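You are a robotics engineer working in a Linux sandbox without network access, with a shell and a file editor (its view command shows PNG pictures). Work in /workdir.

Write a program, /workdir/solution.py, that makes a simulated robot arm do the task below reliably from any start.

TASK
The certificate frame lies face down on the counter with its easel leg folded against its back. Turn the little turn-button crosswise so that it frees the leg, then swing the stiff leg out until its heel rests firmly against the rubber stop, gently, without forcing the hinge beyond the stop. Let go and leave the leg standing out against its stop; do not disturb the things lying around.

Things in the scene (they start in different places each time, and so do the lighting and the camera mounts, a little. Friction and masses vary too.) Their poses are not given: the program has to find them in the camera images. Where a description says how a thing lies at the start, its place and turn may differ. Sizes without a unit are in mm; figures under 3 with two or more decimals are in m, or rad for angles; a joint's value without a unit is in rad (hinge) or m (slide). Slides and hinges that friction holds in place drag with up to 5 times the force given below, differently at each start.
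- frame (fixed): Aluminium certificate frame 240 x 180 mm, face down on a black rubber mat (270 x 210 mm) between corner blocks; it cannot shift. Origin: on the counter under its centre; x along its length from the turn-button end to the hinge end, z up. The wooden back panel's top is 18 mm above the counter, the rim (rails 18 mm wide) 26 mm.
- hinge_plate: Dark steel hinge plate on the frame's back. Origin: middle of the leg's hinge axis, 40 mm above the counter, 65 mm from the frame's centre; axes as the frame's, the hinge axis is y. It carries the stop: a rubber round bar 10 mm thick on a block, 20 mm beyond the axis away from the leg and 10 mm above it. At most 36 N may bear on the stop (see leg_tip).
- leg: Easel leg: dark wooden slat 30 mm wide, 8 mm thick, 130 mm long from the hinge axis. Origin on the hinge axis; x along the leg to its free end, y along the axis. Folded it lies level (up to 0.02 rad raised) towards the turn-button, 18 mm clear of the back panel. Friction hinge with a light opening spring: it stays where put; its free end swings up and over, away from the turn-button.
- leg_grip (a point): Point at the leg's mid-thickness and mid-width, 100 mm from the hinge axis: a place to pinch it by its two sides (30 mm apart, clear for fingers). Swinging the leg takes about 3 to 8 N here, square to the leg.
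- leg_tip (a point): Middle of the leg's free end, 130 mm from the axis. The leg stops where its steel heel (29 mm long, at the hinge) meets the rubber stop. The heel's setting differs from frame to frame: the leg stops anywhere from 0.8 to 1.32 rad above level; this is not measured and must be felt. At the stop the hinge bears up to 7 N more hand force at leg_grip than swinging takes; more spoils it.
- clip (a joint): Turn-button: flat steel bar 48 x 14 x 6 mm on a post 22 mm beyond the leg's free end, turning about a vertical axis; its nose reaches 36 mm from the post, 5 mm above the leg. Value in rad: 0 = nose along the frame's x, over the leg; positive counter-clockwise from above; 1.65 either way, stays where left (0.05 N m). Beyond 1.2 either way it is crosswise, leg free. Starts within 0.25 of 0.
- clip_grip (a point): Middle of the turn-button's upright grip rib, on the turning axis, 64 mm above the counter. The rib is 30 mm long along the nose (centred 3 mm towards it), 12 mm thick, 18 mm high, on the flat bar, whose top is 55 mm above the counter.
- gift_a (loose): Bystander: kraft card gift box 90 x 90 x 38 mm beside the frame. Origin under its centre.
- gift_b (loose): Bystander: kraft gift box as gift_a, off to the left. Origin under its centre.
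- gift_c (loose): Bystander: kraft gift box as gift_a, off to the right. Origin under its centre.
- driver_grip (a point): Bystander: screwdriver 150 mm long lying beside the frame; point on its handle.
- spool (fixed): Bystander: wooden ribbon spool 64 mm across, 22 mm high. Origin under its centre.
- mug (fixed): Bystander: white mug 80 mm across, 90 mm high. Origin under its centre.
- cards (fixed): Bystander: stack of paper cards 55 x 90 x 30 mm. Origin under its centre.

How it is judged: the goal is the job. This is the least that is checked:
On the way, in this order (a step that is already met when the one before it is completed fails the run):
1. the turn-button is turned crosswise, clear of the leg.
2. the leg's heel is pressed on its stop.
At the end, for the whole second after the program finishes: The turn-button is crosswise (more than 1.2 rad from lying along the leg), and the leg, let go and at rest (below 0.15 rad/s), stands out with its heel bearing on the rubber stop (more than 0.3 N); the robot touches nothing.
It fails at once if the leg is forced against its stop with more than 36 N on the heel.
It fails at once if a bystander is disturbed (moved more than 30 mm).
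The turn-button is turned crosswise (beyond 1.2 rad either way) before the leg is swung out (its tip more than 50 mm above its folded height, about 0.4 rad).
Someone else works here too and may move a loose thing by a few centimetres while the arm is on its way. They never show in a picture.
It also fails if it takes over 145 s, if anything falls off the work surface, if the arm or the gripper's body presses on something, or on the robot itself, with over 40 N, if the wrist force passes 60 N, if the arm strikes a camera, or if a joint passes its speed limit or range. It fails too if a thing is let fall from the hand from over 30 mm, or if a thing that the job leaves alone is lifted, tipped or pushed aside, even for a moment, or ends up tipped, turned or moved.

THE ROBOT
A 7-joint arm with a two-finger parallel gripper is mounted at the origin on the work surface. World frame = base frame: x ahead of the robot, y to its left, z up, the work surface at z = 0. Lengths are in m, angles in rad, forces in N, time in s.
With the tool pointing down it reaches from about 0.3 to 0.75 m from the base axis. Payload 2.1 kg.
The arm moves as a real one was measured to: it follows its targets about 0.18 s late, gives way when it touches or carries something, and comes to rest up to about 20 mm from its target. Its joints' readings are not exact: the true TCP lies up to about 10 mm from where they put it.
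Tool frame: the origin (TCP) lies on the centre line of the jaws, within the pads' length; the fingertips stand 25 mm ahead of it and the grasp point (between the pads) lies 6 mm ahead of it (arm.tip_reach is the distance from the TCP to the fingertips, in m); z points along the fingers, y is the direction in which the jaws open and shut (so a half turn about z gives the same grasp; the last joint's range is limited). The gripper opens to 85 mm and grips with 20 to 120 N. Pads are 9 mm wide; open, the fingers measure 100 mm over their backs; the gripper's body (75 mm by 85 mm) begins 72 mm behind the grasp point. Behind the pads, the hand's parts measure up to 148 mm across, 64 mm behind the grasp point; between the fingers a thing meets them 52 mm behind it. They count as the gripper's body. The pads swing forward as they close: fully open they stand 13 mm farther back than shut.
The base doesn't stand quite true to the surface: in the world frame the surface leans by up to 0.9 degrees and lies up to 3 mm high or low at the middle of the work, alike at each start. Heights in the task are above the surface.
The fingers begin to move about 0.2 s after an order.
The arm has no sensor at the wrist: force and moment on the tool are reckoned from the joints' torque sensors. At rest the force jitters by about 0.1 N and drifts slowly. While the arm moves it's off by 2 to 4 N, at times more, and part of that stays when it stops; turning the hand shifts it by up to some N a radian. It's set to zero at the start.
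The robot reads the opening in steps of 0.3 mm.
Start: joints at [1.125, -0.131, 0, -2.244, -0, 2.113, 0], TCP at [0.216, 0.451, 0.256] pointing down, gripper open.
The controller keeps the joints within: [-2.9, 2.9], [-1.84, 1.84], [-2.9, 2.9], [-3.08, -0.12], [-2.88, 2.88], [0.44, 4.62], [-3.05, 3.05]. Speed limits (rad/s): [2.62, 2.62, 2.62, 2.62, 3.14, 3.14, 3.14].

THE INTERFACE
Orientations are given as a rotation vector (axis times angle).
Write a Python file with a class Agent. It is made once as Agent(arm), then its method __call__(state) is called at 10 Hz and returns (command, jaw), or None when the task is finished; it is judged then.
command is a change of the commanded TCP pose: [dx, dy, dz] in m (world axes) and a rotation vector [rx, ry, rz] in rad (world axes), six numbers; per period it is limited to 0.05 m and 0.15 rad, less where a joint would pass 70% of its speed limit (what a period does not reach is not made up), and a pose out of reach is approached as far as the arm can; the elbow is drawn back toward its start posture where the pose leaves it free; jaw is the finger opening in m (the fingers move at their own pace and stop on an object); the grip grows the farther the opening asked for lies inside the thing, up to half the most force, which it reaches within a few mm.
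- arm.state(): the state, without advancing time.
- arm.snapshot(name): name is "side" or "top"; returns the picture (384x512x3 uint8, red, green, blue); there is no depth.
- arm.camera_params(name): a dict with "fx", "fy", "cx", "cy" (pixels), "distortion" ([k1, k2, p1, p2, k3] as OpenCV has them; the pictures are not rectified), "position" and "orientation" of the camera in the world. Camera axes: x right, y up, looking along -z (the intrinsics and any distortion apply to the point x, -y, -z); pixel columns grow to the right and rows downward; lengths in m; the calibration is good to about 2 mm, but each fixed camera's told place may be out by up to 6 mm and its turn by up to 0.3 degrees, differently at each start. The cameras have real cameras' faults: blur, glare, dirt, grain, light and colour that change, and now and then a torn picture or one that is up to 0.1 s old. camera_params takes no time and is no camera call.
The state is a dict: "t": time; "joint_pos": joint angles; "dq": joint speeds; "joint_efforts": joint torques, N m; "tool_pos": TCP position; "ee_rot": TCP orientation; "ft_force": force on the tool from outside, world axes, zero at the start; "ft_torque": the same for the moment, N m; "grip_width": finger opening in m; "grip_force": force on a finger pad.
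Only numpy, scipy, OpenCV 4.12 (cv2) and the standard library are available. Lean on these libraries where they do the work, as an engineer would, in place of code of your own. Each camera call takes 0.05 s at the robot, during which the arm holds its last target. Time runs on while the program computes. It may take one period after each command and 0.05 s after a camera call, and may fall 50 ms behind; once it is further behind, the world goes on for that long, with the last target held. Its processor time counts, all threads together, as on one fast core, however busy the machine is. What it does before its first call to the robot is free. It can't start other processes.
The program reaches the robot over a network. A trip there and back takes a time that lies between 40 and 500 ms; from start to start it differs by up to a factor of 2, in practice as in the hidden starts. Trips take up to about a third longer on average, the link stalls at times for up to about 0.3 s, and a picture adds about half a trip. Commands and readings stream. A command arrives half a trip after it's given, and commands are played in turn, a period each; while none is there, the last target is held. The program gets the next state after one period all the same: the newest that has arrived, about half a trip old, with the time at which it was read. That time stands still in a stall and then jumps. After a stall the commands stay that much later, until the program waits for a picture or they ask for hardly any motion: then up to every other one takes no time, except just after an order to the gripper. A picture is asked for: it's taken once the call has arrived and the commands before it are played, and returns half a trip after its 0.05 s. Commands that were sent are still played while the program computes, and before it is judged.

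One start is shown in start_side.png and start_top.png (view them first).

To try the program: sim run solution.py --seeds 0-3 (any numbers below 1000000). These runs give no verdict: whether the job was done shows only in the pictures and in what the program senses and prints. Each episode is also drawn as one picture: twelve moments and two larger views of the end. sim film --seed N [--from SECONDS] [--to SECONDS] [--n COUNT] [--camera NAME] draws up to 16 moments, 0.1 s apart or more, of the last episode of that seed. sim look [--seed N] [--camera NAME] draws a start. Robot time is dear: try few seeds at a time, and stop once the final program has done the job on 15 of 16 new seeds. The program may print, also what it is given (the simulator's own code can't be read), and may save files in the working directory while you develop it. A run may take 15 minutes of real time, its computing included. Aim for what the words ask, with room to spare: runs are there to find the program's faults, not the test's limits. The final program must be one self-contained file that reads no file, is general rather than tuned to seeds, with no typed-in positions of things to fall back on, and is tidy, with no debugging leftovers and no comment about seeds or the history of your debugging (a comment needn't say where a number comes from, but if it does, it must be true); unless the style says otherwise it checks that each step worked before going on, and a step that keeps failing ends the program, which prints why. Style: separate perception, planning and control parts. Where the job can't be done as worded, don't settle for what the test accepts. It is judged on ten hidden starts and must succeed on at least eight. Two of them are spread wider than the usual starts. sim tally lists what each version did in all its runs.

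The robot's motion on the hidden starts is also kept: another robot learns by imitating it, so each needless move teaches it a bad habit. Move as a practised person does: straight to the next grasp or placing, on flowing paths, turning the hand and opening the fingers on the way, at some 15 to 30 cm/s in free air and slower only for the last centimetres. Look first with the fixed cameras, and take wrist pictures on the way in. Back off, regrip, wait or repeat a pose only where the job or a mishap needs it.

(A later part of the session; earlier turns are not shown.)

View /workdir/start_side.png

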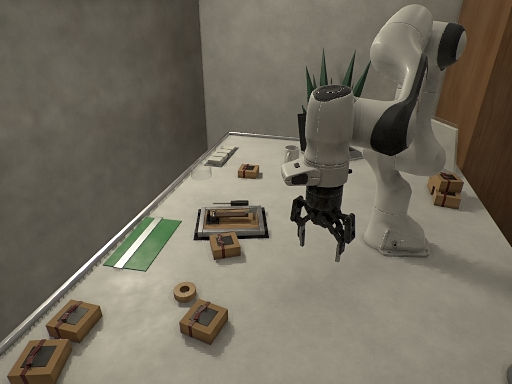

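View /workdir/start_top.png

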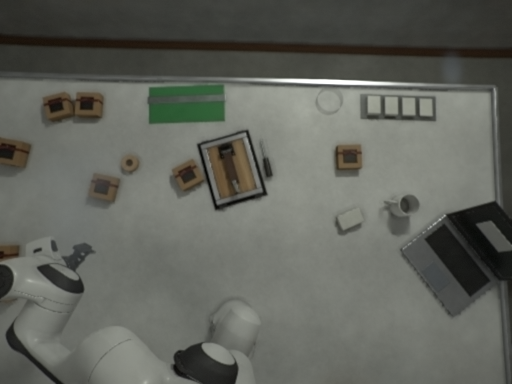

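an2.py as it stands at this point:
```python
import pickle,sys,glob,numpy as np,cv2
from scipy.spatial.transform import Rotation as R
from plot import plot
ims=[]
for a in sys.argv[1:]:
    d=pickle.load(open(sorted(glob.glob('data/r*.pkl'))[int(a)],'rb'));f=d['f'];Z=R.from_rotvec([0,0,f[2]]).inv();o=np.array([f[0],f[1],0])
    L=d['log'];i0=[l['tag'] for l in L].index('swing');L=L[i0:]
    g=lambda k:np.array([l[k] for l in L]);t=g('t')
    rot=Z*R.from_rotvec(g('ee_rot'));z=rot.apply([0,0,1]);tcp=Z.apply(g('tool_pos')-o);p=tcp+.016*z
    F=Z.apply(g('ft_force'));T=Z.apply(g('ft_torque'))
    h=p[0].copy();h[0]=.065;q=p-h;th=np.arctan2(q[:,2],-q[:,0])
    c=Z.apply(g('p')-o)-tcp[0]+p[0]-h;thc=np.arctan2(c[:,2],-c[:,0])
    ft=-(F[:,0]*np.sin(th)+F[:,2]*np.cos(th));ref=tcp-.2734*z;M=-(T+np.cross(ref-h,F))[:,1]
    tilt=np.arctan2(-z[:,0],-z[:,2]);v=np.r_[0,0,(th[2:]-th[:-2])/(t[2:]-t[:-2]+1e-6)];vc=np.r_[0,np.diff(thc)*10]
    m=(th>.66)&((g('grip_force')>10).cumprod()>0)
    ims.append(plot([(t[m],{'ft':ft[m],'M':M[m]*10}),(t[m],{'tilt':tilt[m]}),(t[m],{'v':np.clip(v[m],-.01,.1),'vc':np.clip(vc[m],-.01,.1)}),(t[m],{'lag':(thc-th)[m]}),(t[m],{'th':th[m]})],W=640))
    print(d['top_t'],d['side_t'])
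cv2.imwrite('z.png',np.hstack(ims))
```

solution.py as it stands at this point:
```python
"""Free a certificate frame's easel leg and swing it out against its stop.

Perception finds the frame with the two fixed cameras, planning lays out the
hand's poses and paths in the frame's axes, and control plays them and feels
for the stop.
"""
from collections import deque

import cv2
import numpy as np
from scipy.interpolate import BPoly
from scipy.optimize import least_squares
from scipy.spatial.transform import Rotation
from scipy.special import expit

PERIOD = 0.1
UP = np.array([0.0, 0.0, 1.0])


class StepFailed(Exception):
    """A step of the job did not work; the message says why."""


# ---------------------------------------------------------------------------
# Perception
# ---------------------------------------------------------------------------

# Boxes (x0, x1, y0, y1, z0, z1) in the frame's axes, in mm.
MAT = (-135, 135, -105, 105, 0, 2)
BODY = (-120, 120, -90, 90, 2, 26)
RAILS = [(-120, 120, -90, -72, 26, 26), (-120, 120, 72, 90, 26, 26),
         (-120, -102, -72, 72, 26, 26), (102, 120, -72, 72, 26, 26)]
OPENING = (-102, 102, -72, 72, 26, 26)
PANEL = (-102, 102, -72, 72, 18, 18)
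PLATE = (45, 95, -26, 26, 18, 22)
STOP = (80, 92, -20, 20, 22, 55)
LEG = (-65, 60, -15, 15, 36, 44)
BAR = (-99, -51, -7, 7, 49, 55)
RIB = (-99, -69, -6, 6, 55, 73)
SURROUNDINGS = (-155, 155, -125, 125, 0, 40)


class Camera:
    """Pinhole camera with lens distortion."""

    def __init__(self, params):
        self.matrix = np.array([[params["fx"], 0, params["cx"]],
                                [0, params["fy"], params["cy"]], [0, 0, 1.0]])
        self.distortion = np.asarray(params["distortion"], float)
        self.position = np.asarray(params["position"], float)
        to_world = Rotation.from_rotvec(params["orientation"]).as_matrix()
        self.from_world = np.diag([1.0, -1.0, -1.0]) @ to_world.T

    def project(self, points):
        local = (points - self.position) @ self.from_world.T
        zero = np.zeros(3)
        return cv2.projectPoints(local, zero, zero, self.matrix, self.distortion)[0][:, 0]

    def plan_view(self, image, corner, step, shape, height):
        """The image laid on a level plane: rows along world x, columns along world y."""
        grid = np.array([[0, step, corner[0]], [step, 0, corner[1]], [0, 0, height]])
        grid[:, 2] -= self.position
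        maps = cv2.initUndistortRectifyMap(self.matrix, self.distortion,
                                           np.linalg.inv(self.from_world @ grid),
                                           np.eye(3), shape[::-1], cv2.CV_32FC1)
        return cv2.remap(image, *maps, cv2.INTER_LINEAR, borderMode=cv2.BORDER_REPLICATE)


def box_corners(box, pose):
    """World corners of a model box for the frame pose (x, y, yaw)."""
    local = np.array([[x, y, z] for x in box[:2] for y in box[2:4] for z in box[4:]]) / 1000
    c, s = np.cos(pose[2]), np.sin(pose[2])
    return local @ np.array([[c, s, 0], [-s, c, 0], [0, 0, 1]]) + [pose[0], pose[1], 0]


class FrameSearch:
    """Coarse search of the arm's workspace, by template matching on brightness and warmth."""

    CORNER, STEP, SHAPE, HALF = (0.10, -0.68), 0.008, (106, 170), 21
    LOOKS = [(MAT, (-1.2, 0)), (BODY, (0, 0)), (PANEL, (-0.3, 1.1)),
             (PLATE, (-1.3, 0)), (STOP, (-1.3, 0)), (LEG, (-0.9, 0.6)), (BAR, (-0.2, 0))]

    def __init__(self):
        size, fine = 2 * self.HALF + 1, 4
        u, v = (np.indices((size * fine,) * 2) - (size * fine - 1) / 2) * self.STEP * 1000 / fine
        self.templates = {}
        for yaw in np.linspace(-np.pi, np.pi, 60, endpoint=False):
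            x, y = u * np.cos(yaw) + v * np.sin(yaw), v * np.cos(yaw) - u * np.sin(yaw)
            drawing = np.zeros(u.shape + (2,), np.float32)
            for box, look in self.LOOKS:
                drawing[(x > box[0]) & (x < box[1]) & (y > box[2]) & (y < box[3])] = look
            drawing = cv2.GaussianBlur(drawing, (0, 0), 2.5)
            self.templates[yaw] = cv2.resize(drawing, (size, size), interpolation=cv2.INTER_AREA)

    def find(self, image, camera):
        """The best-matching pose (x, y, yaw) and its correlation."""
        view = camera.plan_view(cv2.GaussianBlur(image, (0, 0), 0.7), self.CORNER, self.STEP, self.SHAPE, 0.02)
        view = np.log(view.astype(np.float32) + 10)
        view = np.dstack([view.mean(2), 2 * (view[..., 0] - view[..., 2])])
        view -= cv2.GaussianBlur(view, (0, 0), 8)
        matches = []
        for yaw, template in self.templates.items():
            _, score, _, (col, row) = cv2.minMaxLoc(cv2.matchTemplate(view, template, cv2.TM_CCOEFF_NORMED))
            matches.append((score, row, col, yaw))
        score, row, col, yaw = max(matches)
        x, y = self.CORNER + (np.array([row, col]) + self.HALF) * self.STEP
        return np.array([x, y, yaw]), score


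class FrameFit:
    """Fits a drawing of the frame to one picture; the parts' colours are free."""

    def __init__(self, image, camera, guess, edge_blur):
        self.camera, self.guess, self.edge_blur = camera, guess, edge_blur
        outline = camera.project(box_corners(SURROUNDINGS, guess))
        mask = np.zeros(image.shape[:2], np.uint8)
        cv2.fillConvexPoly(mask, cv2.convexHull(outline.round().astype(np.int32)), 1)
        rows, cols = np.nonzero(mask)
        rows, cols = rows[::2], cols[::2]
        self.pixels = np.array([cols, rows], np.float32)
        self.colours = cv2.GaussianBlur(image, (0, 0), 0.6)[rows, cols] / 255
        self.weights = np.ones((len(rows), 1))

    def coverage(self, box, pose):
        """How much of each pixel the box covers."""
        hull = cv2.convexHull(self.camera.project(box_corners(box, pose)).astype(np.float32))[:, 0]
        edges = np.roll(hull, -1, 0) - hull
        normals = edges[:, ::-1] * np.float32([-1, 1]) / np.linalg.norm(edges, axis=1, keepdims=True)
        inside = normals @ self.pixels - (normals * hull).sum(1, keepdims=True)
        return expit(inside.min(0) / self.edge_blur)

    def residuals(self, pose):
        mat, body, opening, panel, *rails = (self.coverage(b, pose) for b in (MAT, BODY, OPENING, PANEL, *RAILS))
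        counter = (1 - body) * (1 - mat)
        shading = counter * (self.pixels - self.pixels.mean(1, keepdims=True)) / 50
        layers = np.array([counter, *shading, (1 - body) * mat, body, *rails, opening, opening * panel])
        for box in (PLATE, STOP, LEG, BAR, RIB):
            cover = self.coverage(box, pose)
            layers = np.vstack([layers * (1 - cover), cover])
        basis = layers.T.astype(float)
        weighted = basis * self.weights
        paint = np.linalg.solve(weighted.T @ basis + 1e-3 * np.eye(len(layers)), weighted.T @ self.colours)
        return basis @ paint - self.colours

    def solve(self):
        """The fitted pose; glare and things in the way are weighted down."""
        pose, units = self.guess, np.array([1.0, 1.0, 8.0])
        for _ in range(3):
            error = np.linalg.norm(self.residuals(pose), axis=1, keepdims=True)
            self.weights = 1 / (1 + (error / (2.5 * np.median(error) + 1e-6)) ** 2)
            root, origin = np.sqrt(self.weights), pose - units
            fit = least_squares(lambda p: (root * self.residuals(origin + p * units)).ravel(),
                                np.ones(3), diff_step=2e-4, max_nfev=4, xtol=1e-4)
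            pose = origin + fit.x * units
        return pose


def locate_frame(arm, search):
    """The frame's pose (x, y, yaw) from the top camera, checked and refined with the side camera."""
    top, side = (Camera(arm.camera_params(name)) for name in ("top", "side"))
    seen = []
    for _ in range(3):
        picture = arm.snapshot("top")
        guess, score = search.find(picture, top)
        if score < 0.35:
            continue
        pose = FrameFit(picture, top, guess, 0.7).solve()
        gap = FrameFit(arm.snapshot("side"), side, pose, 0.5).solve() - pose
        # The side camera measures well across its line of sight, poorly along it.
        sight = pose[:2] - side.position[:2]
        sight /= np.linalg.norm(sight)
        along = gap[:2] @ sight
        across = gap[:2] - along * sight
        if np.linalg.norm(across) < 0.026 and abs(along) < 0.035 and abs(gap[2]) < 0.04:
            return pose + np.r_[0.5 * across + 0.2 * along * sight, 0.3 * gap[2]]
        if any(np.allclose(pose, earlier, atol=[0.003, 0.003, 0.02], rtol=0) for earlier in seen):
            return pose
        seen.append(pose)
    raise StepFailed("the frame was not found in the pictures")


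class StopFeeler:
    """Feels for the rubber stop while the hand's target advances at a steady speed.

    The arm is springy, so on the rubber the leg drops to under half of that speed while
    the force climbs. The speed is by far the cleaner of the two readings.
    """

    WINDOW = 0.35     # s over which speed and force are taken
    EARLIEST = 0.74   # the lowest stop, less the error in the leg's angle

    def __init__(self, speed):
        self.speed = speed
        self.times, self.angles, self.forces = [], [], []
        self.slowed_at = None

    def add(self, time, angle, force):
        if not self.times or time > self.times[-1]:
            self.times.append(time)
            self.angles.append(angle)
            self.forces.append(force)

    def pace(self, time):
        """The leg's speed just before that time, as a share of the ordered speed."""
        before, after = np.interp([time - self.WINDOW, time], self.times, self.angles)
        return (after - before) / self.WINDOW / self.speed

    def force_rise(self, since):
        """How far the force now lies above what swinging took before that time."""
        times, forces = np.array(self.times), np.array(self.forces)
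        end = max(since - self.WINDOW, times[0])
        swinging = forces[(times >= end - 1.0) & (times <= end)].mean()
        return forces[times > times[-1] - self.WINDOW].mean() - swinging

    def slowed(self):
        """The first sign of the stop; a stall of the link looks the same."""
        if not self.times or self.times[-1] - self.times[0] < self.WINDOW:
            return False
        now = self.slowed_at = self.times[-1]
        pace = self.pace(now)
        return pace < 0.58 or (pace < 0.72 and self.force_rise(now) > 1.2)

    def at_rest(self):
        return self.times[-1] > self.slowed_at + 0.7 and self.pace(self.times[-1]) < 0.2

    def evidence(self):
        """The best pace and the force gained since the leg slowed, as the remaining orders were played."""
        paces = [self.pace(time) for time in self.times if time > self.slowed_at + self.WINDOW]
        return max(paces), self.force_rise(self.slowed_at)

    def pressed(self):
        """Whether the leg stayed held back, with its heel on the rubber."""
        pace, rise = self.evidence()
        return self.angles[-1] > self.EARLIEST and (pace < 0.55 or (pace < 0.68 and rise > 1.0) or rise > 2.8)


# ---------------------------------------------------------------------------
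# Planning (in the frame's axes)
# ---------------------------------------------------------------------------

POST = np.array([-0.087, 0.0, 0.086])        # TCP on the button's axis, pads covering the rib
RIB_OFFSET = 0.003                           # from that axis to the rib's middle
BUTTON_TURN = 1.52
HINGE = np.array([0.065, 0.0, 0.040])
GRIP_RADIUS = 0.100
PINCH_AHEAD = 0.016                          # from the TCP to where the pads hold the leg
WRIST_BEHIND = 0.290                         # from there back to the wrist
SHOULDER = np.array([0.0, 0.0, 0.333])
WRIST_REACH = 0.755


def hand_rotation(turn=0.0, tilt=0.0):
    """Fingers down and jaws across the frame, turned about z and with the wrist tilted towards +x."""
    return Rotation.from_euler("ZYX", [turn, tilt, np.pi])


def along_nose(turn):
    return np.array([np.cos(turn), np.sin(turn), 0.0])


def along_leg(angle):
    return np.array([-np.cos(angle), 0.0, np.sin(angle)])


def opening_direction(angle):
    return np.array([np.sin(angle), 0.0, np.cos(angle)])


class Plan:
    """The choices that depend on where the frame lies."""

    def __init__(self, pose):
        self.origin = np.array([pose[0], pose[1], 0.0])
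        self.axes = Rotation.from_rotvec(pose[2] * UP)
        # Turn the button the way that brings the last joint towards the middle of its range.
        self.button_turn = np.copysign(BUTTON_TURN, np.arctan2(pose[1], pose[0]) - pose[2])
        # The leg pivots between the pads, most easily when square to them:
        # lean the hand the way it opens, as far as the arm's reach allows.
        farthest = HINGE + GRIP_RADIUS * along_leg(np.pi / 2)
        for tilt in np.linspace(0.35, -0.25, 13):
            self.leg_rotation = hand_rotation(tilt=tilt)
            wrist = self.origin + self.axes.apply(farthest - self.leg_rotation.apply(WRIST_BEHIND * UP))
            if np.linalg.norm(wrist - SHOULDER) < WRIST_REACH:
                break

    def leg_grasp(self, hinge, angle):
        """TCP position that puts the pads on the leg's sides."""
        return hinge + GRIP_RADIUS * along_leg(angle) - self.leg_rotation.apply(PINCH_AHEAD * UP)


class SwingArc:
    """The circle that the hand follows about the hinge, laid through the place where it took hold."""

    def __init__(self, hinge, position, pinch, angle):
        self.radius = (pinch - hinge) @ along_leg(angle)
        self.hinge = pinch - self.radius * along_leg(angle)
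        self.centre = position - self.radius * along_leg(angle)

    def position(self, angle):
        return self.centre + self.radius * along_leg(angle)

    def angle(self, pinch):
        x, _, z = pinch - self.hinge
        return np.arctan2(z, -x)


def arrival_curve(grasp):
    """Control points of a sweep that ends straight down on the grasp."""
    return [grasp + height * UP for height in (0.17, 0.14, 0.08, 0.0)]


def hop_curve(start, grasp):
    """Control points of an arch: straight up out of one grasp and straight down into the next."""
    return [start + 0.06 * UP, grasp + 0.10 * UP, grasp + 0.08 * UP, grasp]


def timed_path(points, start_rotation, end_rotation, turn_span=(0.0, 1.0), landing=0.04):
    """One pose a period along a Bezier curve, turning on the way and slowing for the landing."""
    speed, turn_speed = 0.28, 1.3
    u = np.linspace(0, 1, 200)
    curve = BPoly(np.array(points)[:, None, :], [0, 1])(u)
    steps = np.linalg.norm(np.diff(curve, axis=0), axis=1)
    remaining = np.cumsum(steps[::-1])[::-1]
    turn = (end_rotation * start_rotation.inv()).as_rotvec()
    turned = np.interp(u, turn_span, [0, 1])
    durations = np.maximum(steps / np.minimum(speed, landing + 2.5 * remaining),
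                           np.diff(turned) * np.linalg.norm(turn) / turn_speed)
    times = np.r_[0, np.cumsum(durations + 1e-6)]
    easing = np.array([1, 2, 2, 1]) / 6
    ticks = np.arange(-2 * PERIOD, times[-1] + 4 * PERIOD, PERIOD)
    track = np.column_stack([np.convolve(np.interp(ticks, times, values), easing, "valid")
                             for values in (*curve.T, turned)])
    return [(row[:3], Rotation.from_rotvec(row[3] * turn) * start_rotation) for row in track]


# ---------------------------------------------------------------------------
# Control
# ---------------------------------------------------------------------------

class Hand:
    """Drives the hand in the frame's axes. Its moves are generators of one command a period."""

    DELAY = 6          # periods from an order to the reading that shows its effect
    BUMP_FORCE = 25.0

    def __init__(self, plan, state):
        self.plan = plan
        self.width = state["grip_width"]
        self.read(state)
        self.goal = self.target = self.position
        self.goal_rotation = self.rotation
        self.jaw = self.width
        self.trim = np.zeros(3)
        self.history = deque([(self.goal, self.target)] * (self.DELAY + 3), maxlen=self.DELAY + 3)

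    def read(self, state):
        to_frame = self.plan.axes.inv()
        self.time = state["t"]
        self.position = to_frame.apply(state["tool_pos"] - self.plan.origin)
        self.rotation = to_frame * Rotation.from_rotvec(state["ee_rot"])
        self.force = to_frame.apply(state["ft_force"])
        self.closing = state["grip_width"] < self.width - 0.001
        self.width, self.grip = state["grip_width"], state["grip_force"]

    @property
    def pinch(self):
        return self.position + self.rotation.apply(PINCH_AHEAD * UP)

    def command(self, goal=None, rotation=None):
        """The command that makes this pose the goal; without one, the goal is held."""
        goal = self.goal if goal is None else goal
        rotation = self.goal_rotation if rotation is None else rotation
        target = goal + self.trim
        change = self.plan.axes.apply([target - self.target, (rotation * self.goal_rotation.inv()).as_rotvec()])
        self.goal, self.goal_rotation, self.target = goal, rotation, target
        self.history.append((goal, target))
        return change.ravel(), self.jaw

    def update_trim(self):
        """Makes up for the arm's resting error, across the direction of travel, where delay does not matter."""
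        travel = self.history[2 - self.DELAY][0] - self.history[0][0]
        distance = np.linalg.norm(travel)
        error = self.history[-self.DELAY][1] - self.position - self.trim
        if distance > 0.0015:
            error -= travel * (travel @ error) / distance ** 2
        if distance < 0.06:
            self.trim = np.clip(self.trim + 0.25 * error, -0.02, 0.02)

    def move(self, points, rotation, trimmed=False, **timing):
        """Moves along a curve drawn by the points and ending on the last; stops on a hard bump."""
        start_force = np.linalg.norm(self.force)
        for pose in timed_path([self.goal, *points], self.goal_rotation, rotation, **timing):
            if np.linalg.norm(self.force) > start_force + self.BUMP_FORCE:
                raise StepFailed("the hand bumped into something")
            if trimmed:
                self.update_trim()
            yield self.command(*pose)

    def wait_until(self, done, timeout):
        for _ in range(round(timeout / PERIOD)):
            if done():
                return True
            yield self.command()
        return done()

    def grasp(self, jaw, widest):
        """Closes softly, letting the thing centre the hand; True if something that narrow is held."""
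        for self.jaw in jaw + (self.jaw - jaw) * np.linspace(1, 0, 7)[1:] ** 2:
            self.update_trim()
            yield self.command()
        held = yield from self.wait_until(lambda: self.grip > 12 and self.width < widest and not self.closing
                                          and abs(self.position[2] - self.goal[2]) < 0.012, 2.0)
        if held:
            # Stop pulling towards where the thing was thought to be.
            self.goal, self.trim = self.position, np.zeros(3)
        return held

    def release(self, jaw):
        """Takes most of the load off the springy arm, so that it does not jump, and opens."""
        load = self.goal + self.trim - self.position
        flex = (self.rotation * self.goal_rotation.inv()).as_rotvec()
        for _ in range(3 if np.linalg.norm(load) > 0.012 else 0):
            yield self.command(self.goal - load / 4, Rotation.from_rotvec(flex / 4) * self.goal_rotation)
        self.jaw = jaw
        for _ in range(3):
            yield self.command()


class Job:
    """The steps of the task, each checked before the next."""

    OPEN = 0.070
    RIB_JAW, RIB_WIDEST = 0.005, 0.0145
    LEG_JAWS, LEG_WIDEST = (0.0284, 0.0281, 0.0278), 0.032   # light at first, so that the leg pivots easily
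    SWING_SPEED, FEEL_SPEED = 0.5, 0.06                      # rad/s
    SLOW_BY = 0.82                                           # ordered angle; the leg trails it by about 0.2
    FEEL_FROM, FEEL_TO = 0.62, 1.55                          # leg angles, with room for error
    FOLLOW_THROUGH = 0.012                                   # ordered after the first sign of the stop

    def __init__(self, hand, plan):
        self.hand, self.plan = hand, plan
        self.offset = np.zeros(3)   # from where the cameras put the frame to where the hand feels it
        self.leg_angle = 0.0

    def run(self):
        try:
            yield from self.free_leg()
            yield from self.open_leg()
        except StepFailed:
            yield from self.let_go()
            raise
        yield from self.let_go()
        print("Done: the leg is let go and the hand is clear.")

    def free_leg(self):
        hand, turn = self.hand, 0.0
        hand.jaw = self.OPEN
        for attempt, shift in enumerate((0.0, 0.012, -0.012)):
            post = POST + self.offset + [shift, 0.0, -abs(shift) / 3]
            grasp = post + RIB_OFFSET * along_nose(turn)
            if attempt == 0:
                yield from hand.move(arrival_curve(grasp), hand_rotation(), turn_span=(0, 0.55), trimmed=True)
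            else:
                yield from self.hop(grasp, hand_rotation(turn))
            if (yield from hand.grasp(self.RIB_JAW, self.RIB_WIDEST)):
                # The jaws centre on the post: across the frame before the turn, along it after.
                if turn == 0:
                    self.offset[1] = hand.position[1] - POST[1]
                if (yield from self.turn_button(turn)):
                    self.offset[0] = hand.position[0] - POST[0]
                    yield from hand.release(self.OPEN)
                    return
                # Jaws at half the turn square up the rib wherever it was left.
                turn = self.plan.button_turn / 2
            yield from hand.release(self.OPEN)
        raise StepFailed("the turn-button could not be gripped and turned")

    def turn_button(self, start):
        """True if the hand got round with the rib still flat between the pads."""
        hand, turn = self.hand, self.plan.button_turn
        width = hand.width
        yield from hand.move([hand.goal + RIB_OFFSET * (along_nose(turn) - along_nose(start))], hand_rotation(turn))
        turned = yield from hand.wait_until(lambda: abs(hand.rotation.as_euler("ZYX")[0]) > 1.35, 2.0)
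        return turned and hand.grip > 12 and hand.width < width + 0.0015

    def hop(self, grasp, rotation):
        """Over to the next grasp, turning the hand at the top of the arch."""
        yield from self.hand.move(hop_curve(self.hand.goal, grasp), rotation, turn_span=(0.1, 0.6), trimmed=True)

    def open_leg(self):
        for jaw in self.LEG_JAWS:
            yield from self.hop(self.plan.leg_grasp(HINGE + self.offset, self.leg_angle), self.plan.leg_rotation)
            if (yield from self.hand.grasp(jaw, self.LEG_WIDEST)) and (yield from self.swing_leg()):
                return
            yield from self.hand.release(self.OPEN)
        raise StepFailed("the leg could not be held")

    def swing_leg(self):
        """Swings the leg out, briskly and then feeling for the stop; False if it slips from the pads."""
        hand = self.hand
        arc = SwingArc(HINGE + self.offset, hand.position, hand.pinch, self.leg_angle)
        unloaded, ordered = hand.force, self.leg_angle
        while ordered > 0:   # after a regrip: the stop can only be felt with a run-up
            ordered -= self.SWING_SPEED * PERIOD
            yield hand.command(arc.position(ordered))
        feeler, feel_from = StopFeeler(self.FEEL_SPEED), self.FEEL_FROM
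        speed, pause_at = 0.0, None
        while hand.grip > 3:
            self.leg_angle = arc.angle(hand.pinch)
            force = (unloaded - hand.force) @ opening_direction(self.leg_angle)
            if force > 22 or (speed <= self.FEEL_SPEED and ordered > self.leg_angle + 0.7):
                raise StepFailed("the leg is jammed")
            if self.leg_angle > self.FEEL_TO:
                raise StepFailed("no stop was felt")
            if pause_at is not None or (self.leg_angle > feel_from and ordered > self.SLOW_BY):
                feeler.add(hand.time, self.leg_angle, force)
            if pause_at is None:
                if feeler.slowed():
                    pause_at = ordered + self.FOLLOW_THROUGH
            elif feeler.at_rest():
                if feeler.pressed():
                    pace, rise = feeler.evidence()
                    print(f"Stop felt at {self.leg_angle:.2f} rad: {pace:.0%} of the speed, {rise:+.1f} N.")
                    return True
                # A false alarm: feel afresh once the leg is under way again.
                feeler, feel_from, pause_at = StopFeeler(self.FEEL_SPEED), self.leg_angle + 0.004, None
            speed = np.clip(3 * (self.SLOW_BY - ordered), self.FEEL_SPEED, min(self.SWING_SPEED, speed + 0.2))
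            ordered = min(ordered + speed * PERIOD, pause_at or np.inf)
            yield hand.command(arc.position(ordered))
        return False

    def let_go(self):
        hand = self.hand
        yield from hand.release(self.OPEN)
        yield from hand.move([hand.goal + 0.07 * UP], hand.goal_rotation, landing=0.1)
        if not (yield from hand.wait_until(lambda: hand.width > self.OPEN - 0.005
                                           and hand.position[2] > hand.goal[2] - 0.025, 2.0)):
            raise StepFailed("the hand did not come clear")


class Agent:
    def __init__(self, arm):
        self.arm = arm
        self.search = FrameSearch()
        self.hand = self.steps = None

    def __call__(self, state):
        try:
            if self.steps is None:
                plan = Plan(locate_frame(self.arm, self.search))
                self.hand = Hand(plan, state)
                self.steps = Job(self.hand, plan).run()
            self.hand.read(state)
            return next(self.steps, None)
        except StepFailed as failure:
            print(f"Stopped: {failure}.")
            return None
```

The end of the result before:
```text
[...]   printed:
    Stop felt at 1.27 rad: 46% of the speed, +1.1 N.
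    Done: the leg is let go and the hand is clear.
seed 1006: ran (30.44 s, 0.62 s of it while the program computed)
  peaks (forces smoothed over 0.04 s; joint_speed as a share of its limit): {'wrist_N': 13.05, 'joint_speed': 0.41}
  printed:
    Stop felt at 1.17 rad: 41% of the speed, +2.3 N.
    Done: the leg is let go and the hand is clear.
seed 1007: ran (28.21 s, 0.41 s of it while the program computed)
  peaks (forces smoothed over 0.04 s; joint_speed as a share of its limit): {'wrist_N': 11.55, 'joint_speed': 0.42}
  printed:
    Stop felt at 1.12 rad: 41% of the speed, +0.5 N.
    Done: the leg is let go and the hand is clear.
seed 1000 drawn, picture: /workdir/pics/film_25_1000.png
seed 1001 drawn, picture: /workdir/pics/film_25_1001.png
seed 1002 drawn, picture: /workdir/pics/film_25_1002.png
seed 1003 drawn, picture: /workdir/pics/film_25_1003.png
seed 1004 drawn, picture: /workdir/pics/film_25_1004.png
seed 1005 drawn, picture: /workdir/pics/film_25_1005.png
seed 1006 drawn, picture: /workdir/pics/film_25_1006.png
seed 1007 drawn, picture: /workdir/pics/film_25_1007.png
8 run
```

```bash
cd /workdir; cat > pool.py <<'E'
import pickle,glob,numpy as np
from scipy.spatial.transform import Rotation as R
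np.set_printoptions(precision=2,suppress=True,linewidth=200)
X=np.array([-.03,0,.02,.04,.06,.08,.1,.12,.15,.18]);out={'ft':[],'M':[],'th':[],'tilt':[]}
for n,fn in enumerate(sorted(glob.glob('data/r*.pkl'))[1:]):
    d=pickle.load(open(fn,'rb'));f=d['f'];Z=R.from_rotvec([0,0,f[2]]).inv();o=np.array([f[0],f[1],0])
    L=[l for l in d['log'] if l['tag'] in('swing','feel','hold')]
    g=lambda k:np.array([l[k] for l in L]);t=g('t');v0=.07 if n in(1,2,3) else .06
    z=(Z*R.from_rotvec(g('ee_rot'))).apply([0,0,1]);tcp=Z.apply(g('tool_pos')-o);p=tcp+.016*z
    F=Z.apply(g('ft_force'));T=Z.apply(g('ft_torque'));h=p[0]+[.098,0,0];q=p-h;th=np.arctan2(q[:,2],-q[:,0])
    ft=-(F[:,0]*np.sin(th)+F[:,2]*np.cos(th));M=-(T+np.cross(tcp-.2734*z-h,F))[:,1];tilt=np.arctan2(-z[:,0],-z[:,2])
    pace=(th-np.interp(t-.35,t,th))/.35/v0
    if th[-1]<.75: continue
    k=np.nonzero(pace>.62)[0][-1]+1;x=(t-t[k])*v0;end=x[np.nonzero(pace>.17)[0][-1]]-.25*v0
    b=(x>-.11)&(x<-.035)
    for key,y in(('ft',ft),('M',M*10),('th',th*100),('tilt',tilt*100)):
        base=y[b].mean() if key in('ft','M') else np.interp(-.03,x,y)
        out[key].append([y[abs(x-c)<.012].mean()-base if c<end+.012 else np.nan for c in X])
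    print(n,'end travel %.3f'%end,np.array(out['ft'][-1]),np.array(out['M'][-1]))
print(X)
for k,v in out.items():print(k,np.nanmean(v,0),np.isfinite(v).sum(0))
E
python3 pool.py 2>/dev/null
```

```text
0 end travel 0.200 [ 0.26 -0.28  0.44  0.98  1.47  1.64  2.43  3.25  3.55  4.23] [ 1.19 -1.28 -0.89 -1.05 -0.74  0.46  2.04  4.18  3.24  4.56]
1 end travel 0.059 [0.89 1.43 1.35 2.25 2.33  nan  nan  nan  nan  nan] [1.63 3.2  2.73 4.61 4.38  nan  nan  nan  nan  nan]
2 end travel 0.068 [0.61 0.91 1.51 2.1  2.97  nan  nan  nan  nan  nan] [3.4  3.46 5.25 5.52 8.23  nan  nan  nan  nan  nan]
3 end travel 0.058 [0.01 0.71 0.85 1.04 1.98  nan  nan  nan  nan  nan] [0.51 0.8  1.49 2.21 3.56  nan  nan  nan  nan  nan]
4 end travel 0.032 [-0.18  1.19  1.38  1.49   nan   nan   nan   nan   nan   nan] [0.7  2.63 1.78 1.68  nan  nan  nan  nan  nan  nan]
5 end travel 0.031 [-0.15  0.11  0.58  0.57   nan   nan   nan   nan   nan   nan] [ 1.76  1.5   0.68 -0.66   nan   nan   nan   nan   nan   nan]
6 end travel 0.028 [0.19 0.72 1.66 2.35  nan  nan  nan  nan  nan  nan] [0.78 2.05 5.61 7.    nan  nan  nan  nan  nan  nan]
7 end travel 0.032 [-0.68  0.05  0.89  1.64   nan   nan   nan   nan   nan   nan] [-3.12 -1.88  0.29  2.16   nan   nan   nan   nan   nan   nan]
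8 end travel 0.026 [-0.8  -0.09  0.16   nan   nan   nan   nan   nan   nan   nan] [-0.63 -1.62 -1.64   nan   nan   nan   nan   nan   nan   nan]
9 end travel 0.051 [-0.06  0.76  0.94  0.98  1.35   nan   nan   nan   nan   nan] [0.81 2.07 2.78 3.11 3.29  nan  nan  nan  nan  nan]
10 end travel 0.033 [0.18 0.65 1.32 2.    nan  nan  nan  nan  nan  nan] [0.89 1.7  3.11 5.86  nan  nan  nan  nan  nan  nan]
12 end travel 0.034 [0.16 0.88 1.53 1.62  nan  nan  nan  nan  nan  nan] [0.62 2.13 2.96 1.88  nan  nan  nan  nan  nan  nan]
13 end travel 0.039 [-0.53 -0.15  0.56  1.46   nan   nan   nan   nan   nan   nan] [-3.27 -3.79 -2.24  0.39   nan   nan   nan   nan   nan   nan]
[-0.03  0.    0.02  0.04  0.06  0.08  0.1   0.12  0.15  0.18]
ft [-0.01  0.53  1.01  1.54  2.02  1.64  2.43  3.25  3.55  4.23] [13 13 13 12  5  1  1  1  1  1]
M [0.41 0.84 1.69 2.73 3.74 0.46 2.04 4.18 3.24 4.56] [13 13 13 12  5  1  1  1  1  1]
th [-0.03  1.93  2.78  3.43  4.09  4.64  5.14  5.61  6.4   7.02] [13 13 13 12  5  1  1  1  1  1]
tilt [0.   0.29 0.56 0.82 1.18 1.61 1.93 2.32 2.87 3.36] [13 13 13 12  5  1  1  1  1  1]
```

```bash
cd /workdir; python3 - <<'E'
s=open('solution.py').read()
def rep(a,b):
    global s
    assert s.count(a)==1,a
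    s=s.replace(a,b)
rep("FOLLOW_THROUGH = 0.012 ","FOLLOW_THROUGH = 0.028 ")
rep("# ordered after the first sign of the stop","# past the first sign of the stop, to seat the heel")
rep("self.slowed_at + 0.7 and","self.slowed_at + 1.0 and")
rep('''        """The best pace and the force gained since the leg slowed, as the remaining orders were played."""
        paces = [self.pace(time) for time in self.times if time > self.slowed_at + self.WINDOW]
''','''        """The leg's best pace as the last orders were played, and the force gained since it slowed."""
        since = max(self.slowed_at + self.WINDOW, self.times[-1] - 0.9)
        paces = [self.pace(time) for time in self.times if time > since]
''')
open('solution.py','w').write(s)
E
awk 'length>120' solution.py; cat solution.py dev_tail.py f1.py > dev3.py; sed -i 's/p-.022\*/p-.0*/' dev3.py; sim run dev3.py --seeds 18 | grep -v drawn; sim run solution.py --seeds 2000-2007 | grep -v drawn
```

```text
seed 18: ran (30.73 s, 0.74 s of it while the program computed)
  peaks (forces smoothed over 0.04 s; joint_speed as a share of its limit): {'wrist_N': 13.45, 'joint_speed': 0.42}
  printed:
      trig t=18.5 th=0.737 pace=0.55 | coast 0.073 in 1.68s maxpace 1.06 rise -0.2 minfree 0.91 -> False
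      trig t=25.2 th=1.060 pace=0.53 | coast 0.026 in 1.41s maxpace 0.45 rise 1.2 minfree 0.85 -> True
    Stop felt at 1.09 rad: 39% of the speed, +1.2 N.
    Done: the leg is let go and the hand is clear.
    data/r1799218621715.pkl [ 0.49206867 -0.04398191 -0.98499583]
1 run
seed 2000: ran (23.25 s, 0.66 s of it while the program computed)
  peaks (forces smoothed over 0.04 s; joint_speed as a share of its limit): {'wrist_N': 11.03, 'joint_speed': 0.42}
  printed:
    Stop felt at 0.87 rad: 44% of the speed, +0.9 N.
    Done: the leg is let go and the hand is clear.
seed 2001: ran (23.18 s, 0.62 s of it while the program computed)
  peaks (forces smoothed over 0.04 s; joint_speed as a share of its limit): {'wrist_N': 9.39, 'joint_speed': 0.41}
  printed:
    Stop felt at 0.85 rad: 40% of the speed, +2.2 N.
    Done: the leg is let go and the hand is clear.
seed 2002: ran (28.98 s, 0.78 s of it while the program computed)
  peaks (forces smoothed over 0.04 s; joint_speed as a share of its limit): {'wrist_N': 16.54, 'joint_speed': 0.41}
  printed:
    Stop felt at 1.21 rad: 42% of the speed, +1.5 N.
    Done: the leg is let go and the hand is clear.
seed 2003: ran (30.26 s, 0.68 s of it while the program computed)
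  peaks (forces smoothed over 0.04 s; joint_speed as a share of its limit): {'wrist_N': 11.0, 'joint_speed': 0.41}
  printed:
    Stop felt at 1.25 rad: 41% of the speed, +1.2 N.
    Done: the leg is let go and the hand is clear.
seed 2004: ran (28.1 s, 0.61 s of it while the program computed)
  peaks (forces smoothed over 0.04 s; joint_speed as a share of its limit): {'wrist_N': 13.64, 'joint_speed': 0.42}
  printed:
    Stop felt at 1.09 rad: 42% of the speed, +1.8 N.
    Done: the leg is let go and the hand is clear.
seed 2005: ran (28.97 s, 0.57 s of it while the program computed)
  peaks (forces smoothed over 0.04 s; joint_speed as a share of its limit): {'wrist_N': 9.78, 'joint_speed': 0.42}
  printed:
    Stop felt at 1.11 rad: 44% of the speed, +1.1 N.
    Done: the leg is let go and the hand is clear.
seed 2006: ran (33.18 s, 0.56 s of it while the program computed)
  peaks (forces smoothed over 0.04 s; joint_speed as a share of its limit): {'wrist_N': 11.8, 'joint_speed': 0.4}
  printed:
    Stop felt at 1.33 rad: 41% of the speed, +1.2 N.
    Done: the leg is let go and the hand is clear.
seed 2007: ran (26.59 s, 0.6 s of it while the program computed)
  peaks (forces smoothed over 0.04 s; joint_speed as a share of its limit): {'wrist_N': 12.41, 'joint_speed': 0.41}
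  printed:
    Stop felt at 1.00 rad: 44% of the speed, +0.4 N.
    Done: the leg is let go and the hand is clear.
8 run
```

```bash
cd /workdir; python3 an2.py -1 -2 -3; python3 -c "
import cv2,numpy as np
im=[cv2.imread(f)[675:] for s in range(2000,2008) for f in __import__('glob').glob(f'pics/film_*_{s}.png')]
cv2.imwrite('z2.png',np.vstack([np.hstack([cv2.resize(x[130:340,720:960],None,fx=2,fy=2,interpolation=cv2.INTER_CUBIC) for x in im[i:i+4]]) for i in(0,4)]))"
```

View /workdir/z.png

View /workdir/z2.png

```text
0.5083 29.2
0.425 39.9
0.325 26.0583
```

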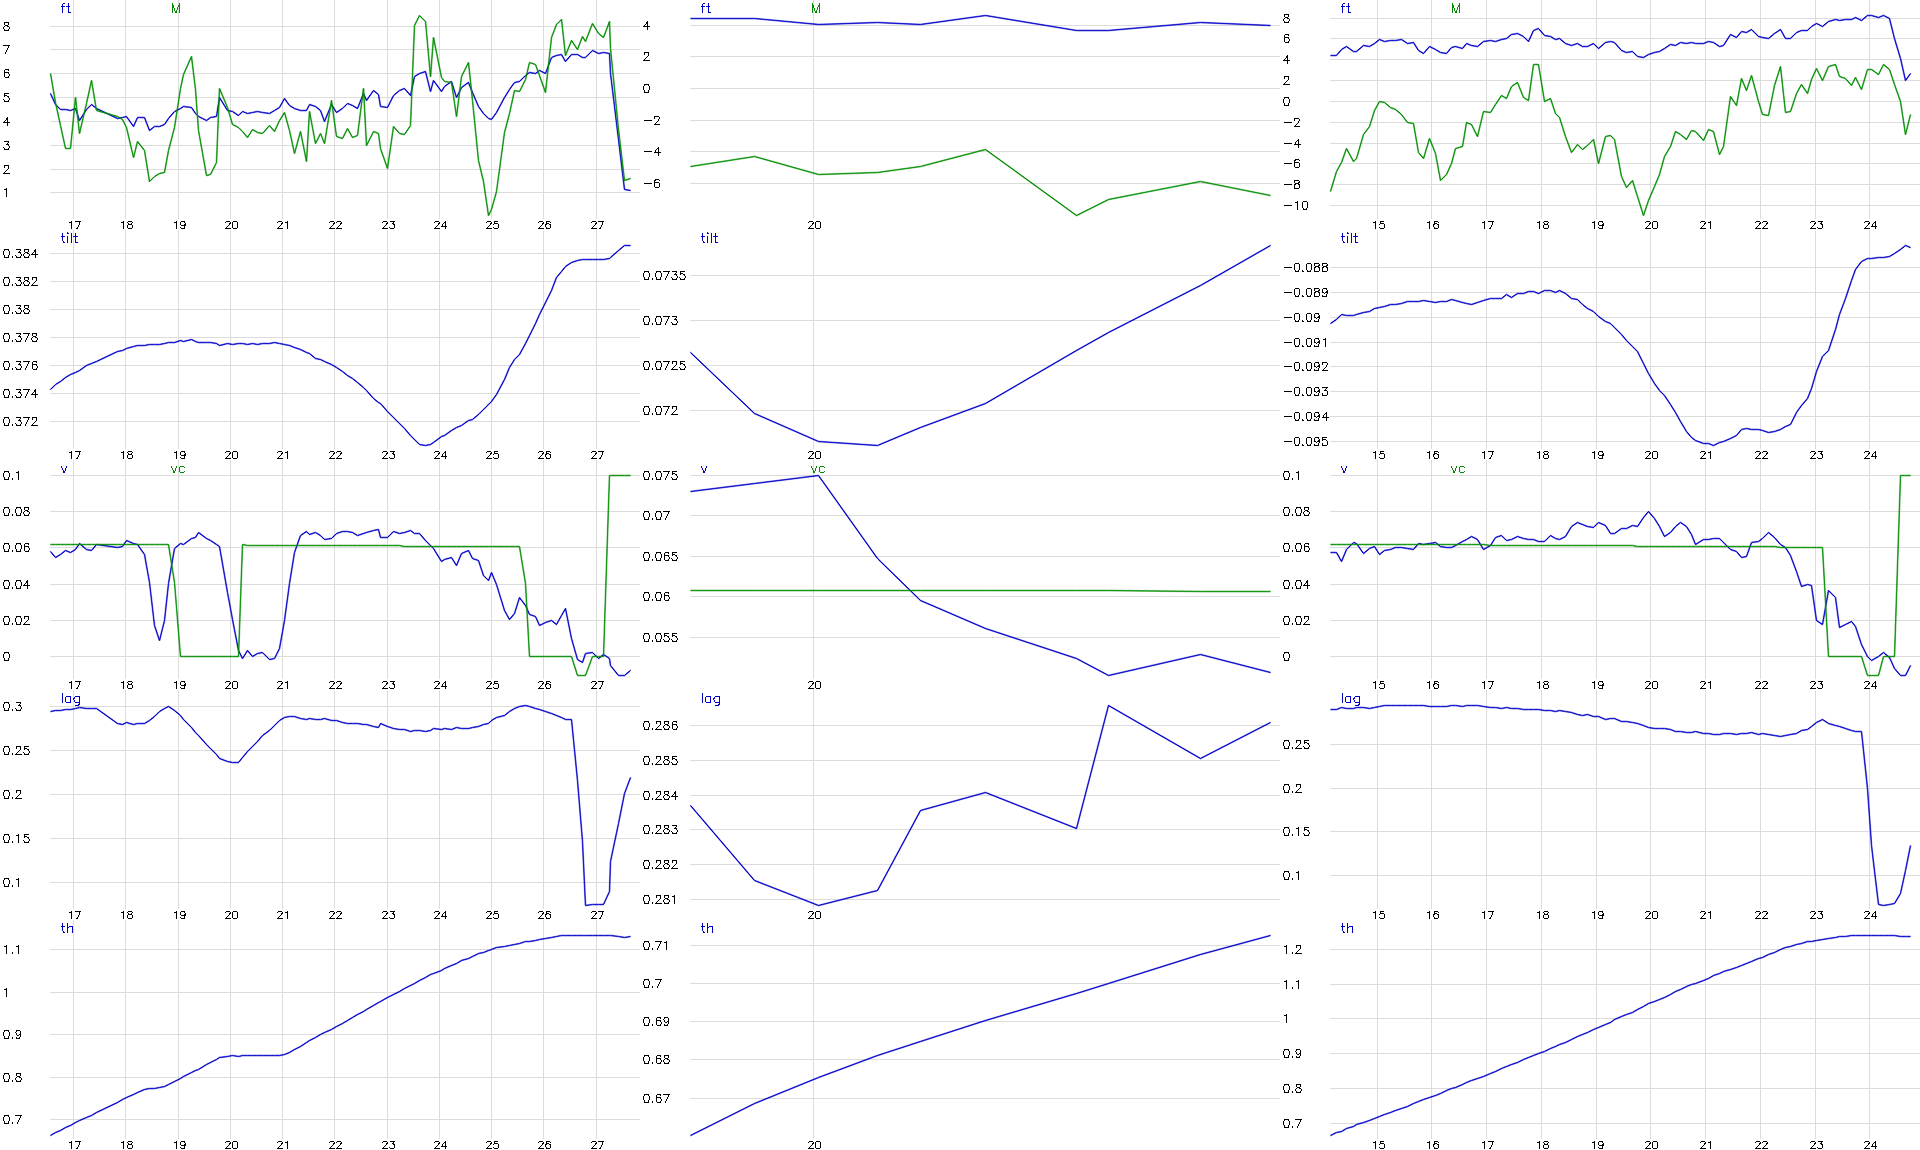

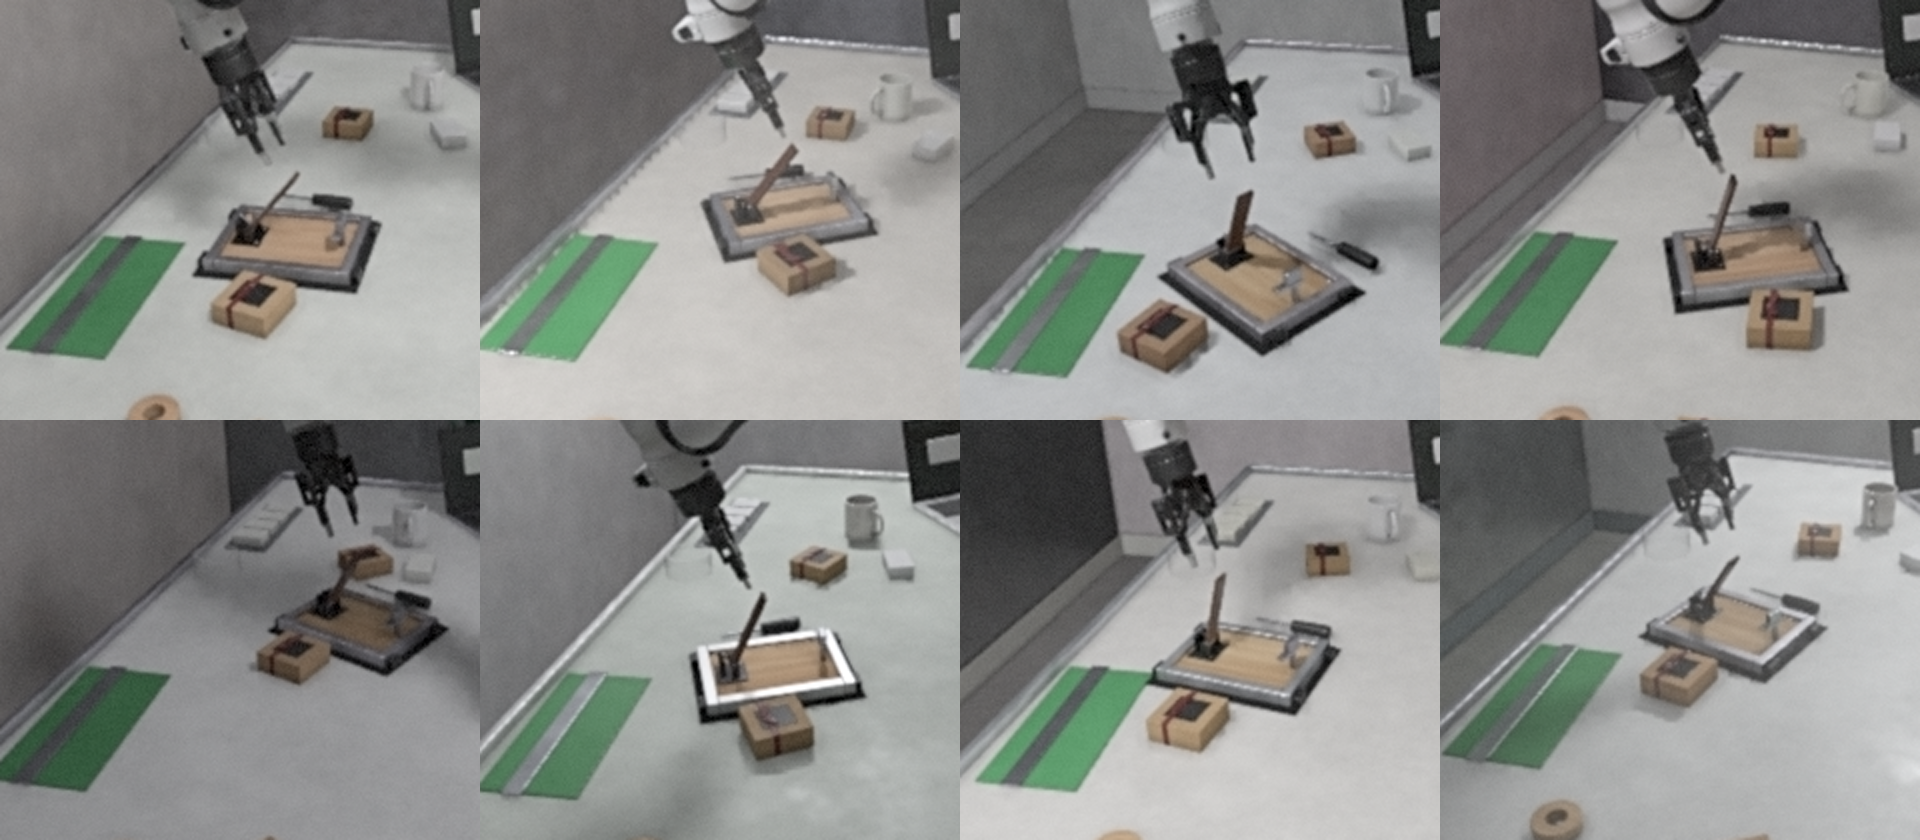

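```bash
cd /workdir; sim run solution.py --seeds 2008-2015 | grep -v drawn; python3 -c "
import cv2,numpy as np,glob
im=[cv2.imread(f)[675:] for s in range(2008,2016) for f in glob.glob(f'pics/film_*_{s}.png')]
cv2.imwrite('z2.png',np.vstack([np.hstack([cv2.resize(x[130:340,720:960],None,fx=2,fy=2,interpolation=cv2.INTER_CUBIC) for x in im[i:i+4]]) for i in(0,4)]))"; sim tally
```

View /workdir/z2.png

```text
seed 2008: ran (33.84 s, 0.72 s of it while the program computed)
  peaks (forces smoothed over 0.04 s; joint_speed as a share of its limit): {'wrist_N': 10.74, 'joint_speed': 0.41}
  printed:
    Stop felt at 1.39 rad: 36% of the speed, +2.0 N.
    Done: the leg is let go and the hand is clear.
seed 2009: ran (26.3 s, 0.72 s of it while the program computed)
  peaks (forces smoothed over 0.04 s; joint_speed as a share of its limit): {'wrist_N': 9.2, 'joint_speed': 0.41}
  printed:
    Stop felt at 1.03 rad: 42% of the speed, +1.9 N.
    Done: the leg is let go and the hand is clear.
seed 2010: ran (24.85 s, 0.77 s of it while the program computed)
  peaks (forces smoothed over 0.04 s; joint_speed as a share of its limit): {'wrist_N': 13.01, 'joint_speed': 0.41}
  printed:
    Stop felt at 0.98 rad: 41% of the speed, +1.8 N.
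    Done: the leg is let go and the hand is clear.
seed 2011: ran (25.75 s, 0.44 s of it while the program computed)
  peaks (forces smoothed over 0.04 s; joint_speed as a share of its limit): {'wrist_N': 9.1, 'joint_speed': 0.42}
  printed:
    Stop felt at 1.01 rad: 48% of the speed, +0.7 N.
    Done: the leg is let go and the hand is clear.
seed 2012: ran (28.84 s, 0.38 s of it while the program computed)
  peaks (forces smoothed over 0.04 s; joint_speed as a share of its limit): {'wrist_N': 15.35, 'joint_speed': 0.41}
  printed:
    Stop felt at 1.16 rad: 43% of the speed, -0.6 N.
    Done: the leg is let go and the hand is clear.
seed 2013: ran (28.44 s, 0.59 s of it while the program computed)
  peaks (forces smoothed over 0.04 s; joint_speed as a share of its limit): {'wrist_N': 12.61, 'joint_speed': 0.41}
  printed:
    Stop felt at 1.09 rad: 43% of the speed, +3.3 N.
    Done: the leg is let go and the hand is clear.
seed 2014: ran (25.27 s, 0.36 s of it while the program computed)
  peaks (forces smoothed over 0.04 s; joint_speed as a share of its limit): {'wrist_N': 13.77, 'joint_speed': 0.42}
  printed:
    Stop felt at 1.03 rad: 42% of the speed, +0.4 N.
    Done: the leg is let go and the hand is clear.
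seed 2015: ran (27.22 s, 0.43 s of it while the program computed)
  peaks (forces smoothed over 0.04 s; joint_speed as a share of its limit): {'wrist_N': 10.76, 'joint_speed': 0.41}
  printed:
    Stop felt at 1.03 rad: 40% of the speed, +2.2 N.
    Done: the leg is let go and the hand is clear.
8 run
versions 1-1: 2 runs
version 2, exp1.py: 1 runs, on seeds 1; peak wrist force 36 N, highest fall 0 mm, largest shift of a thing to be left alone 0 mm
version 3, exp2.py: 1 runs, on seeds 1; peak wrist force 13 N, highest fall 0 mm, largest shift of a thing to be left alone 0 mm
version 4, dev.py: 3 runs, on seeds 0,18,22; peak wrist force 14 N, highest fall 0 mm, largest shift of a thing to be left alone 0 mm
version 5, dev.py: 4 runs, on seeds 13,19,21,37; peak wrist force 16 N, highest fall 0 mm, largest shift of a thing to be left alone 0 mm
version 6, dev2.py: 2 runs, on seeds 9,35; peak wrist force 13 N, highest fall 0 mm, largest shift of a thing to be left alone 0 mm
version 7, dev3.py: 1 runs, on seeds 21; peak wrist force 15 N, highest fall 0 mm, largest shift of a thing to be left alone 0 mm
version 8, dev4.py: 1 runs, on seeds 13; peak wrist force 13 N, highest fall 0 mm, largest shift of a thing to be left alone 0 mm
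version 9, dev3.py: 1 runs, on seeds 21; peak wrist force 12 N, highest fall 0 mm, largest shift of a thing to be left alone 0 mm
version 10, dev4.py: 1 runs, on seeds 13; peak wrist force 13 N, highest fall 0 mm, largest shift of a thing to be left alone 0 mm
version 11, solution.py: 8 runs, on seeds 1000-1007; peak wrist force 16 N, highest fall 0 mm, largest shift of a thing to be left alone 0 mm
version 12, dev3.py: 1 runs, on seeds 18; peak wrist force 13 N, highest fall 0 mm, largest shift of a thing to be left alone 0 mm
version 13, solution.py as it stands: 16 runs, on seeds 2000-2015; peak wrist force 16 N, highest fall 0 mm, largest shift of a thing to be left alone 0 mm
```

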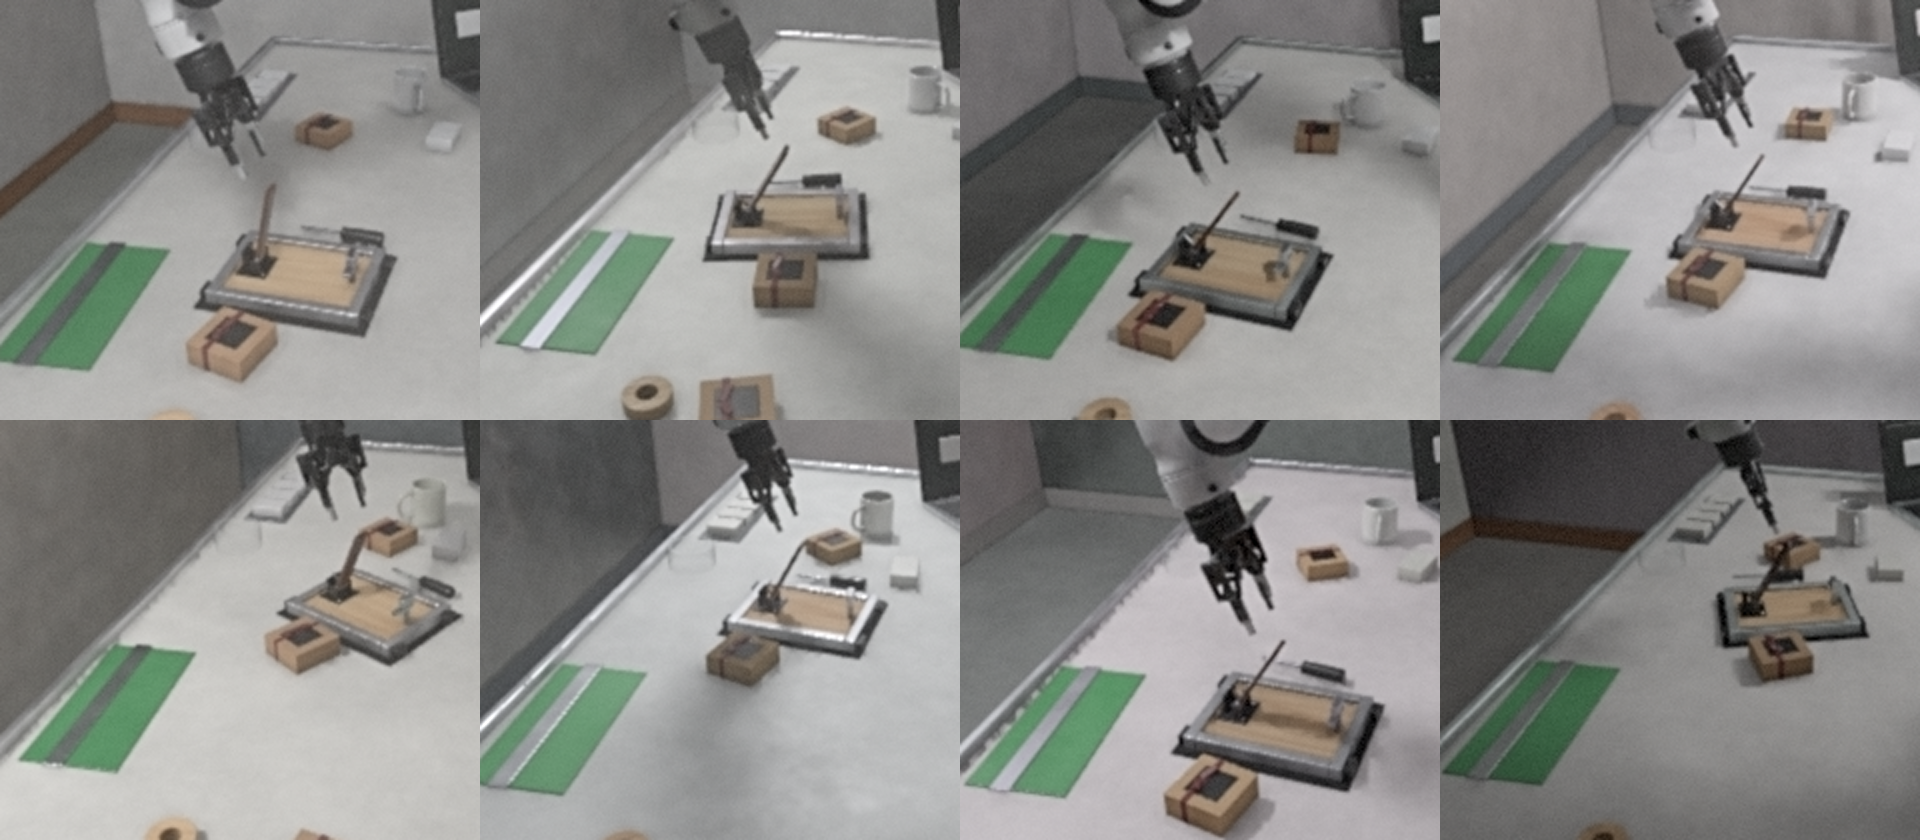

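```bash
cd /workdir; mkdir -p scratch; for f in *.py z*.png data looks; do [ $f != solution.py ] && mv $f scratch/; done; rm -rf __pycache__; ls; grep -nE "open\(|pickle|seed|print" solution.py; sim tally | tail -1
```

```text
pics
scratch
solution.py
start_side.png
start_top.png
454:        print("Done: the leg is let go and the hand is clear.")
524:                    print(f"Stop felt at {self.leg_angle:.2f} rad: {pace:.0%} of the speed, {rise:+.1f} N.")
557:            print(f"Stopped: {failure}.")
version 13, solution.py as it stands: 16 runs, on seeds 2000-2015; peak wrist force 16 N, highest fall 0 mm, largest shift of a thing to be left alone 0 mm
```

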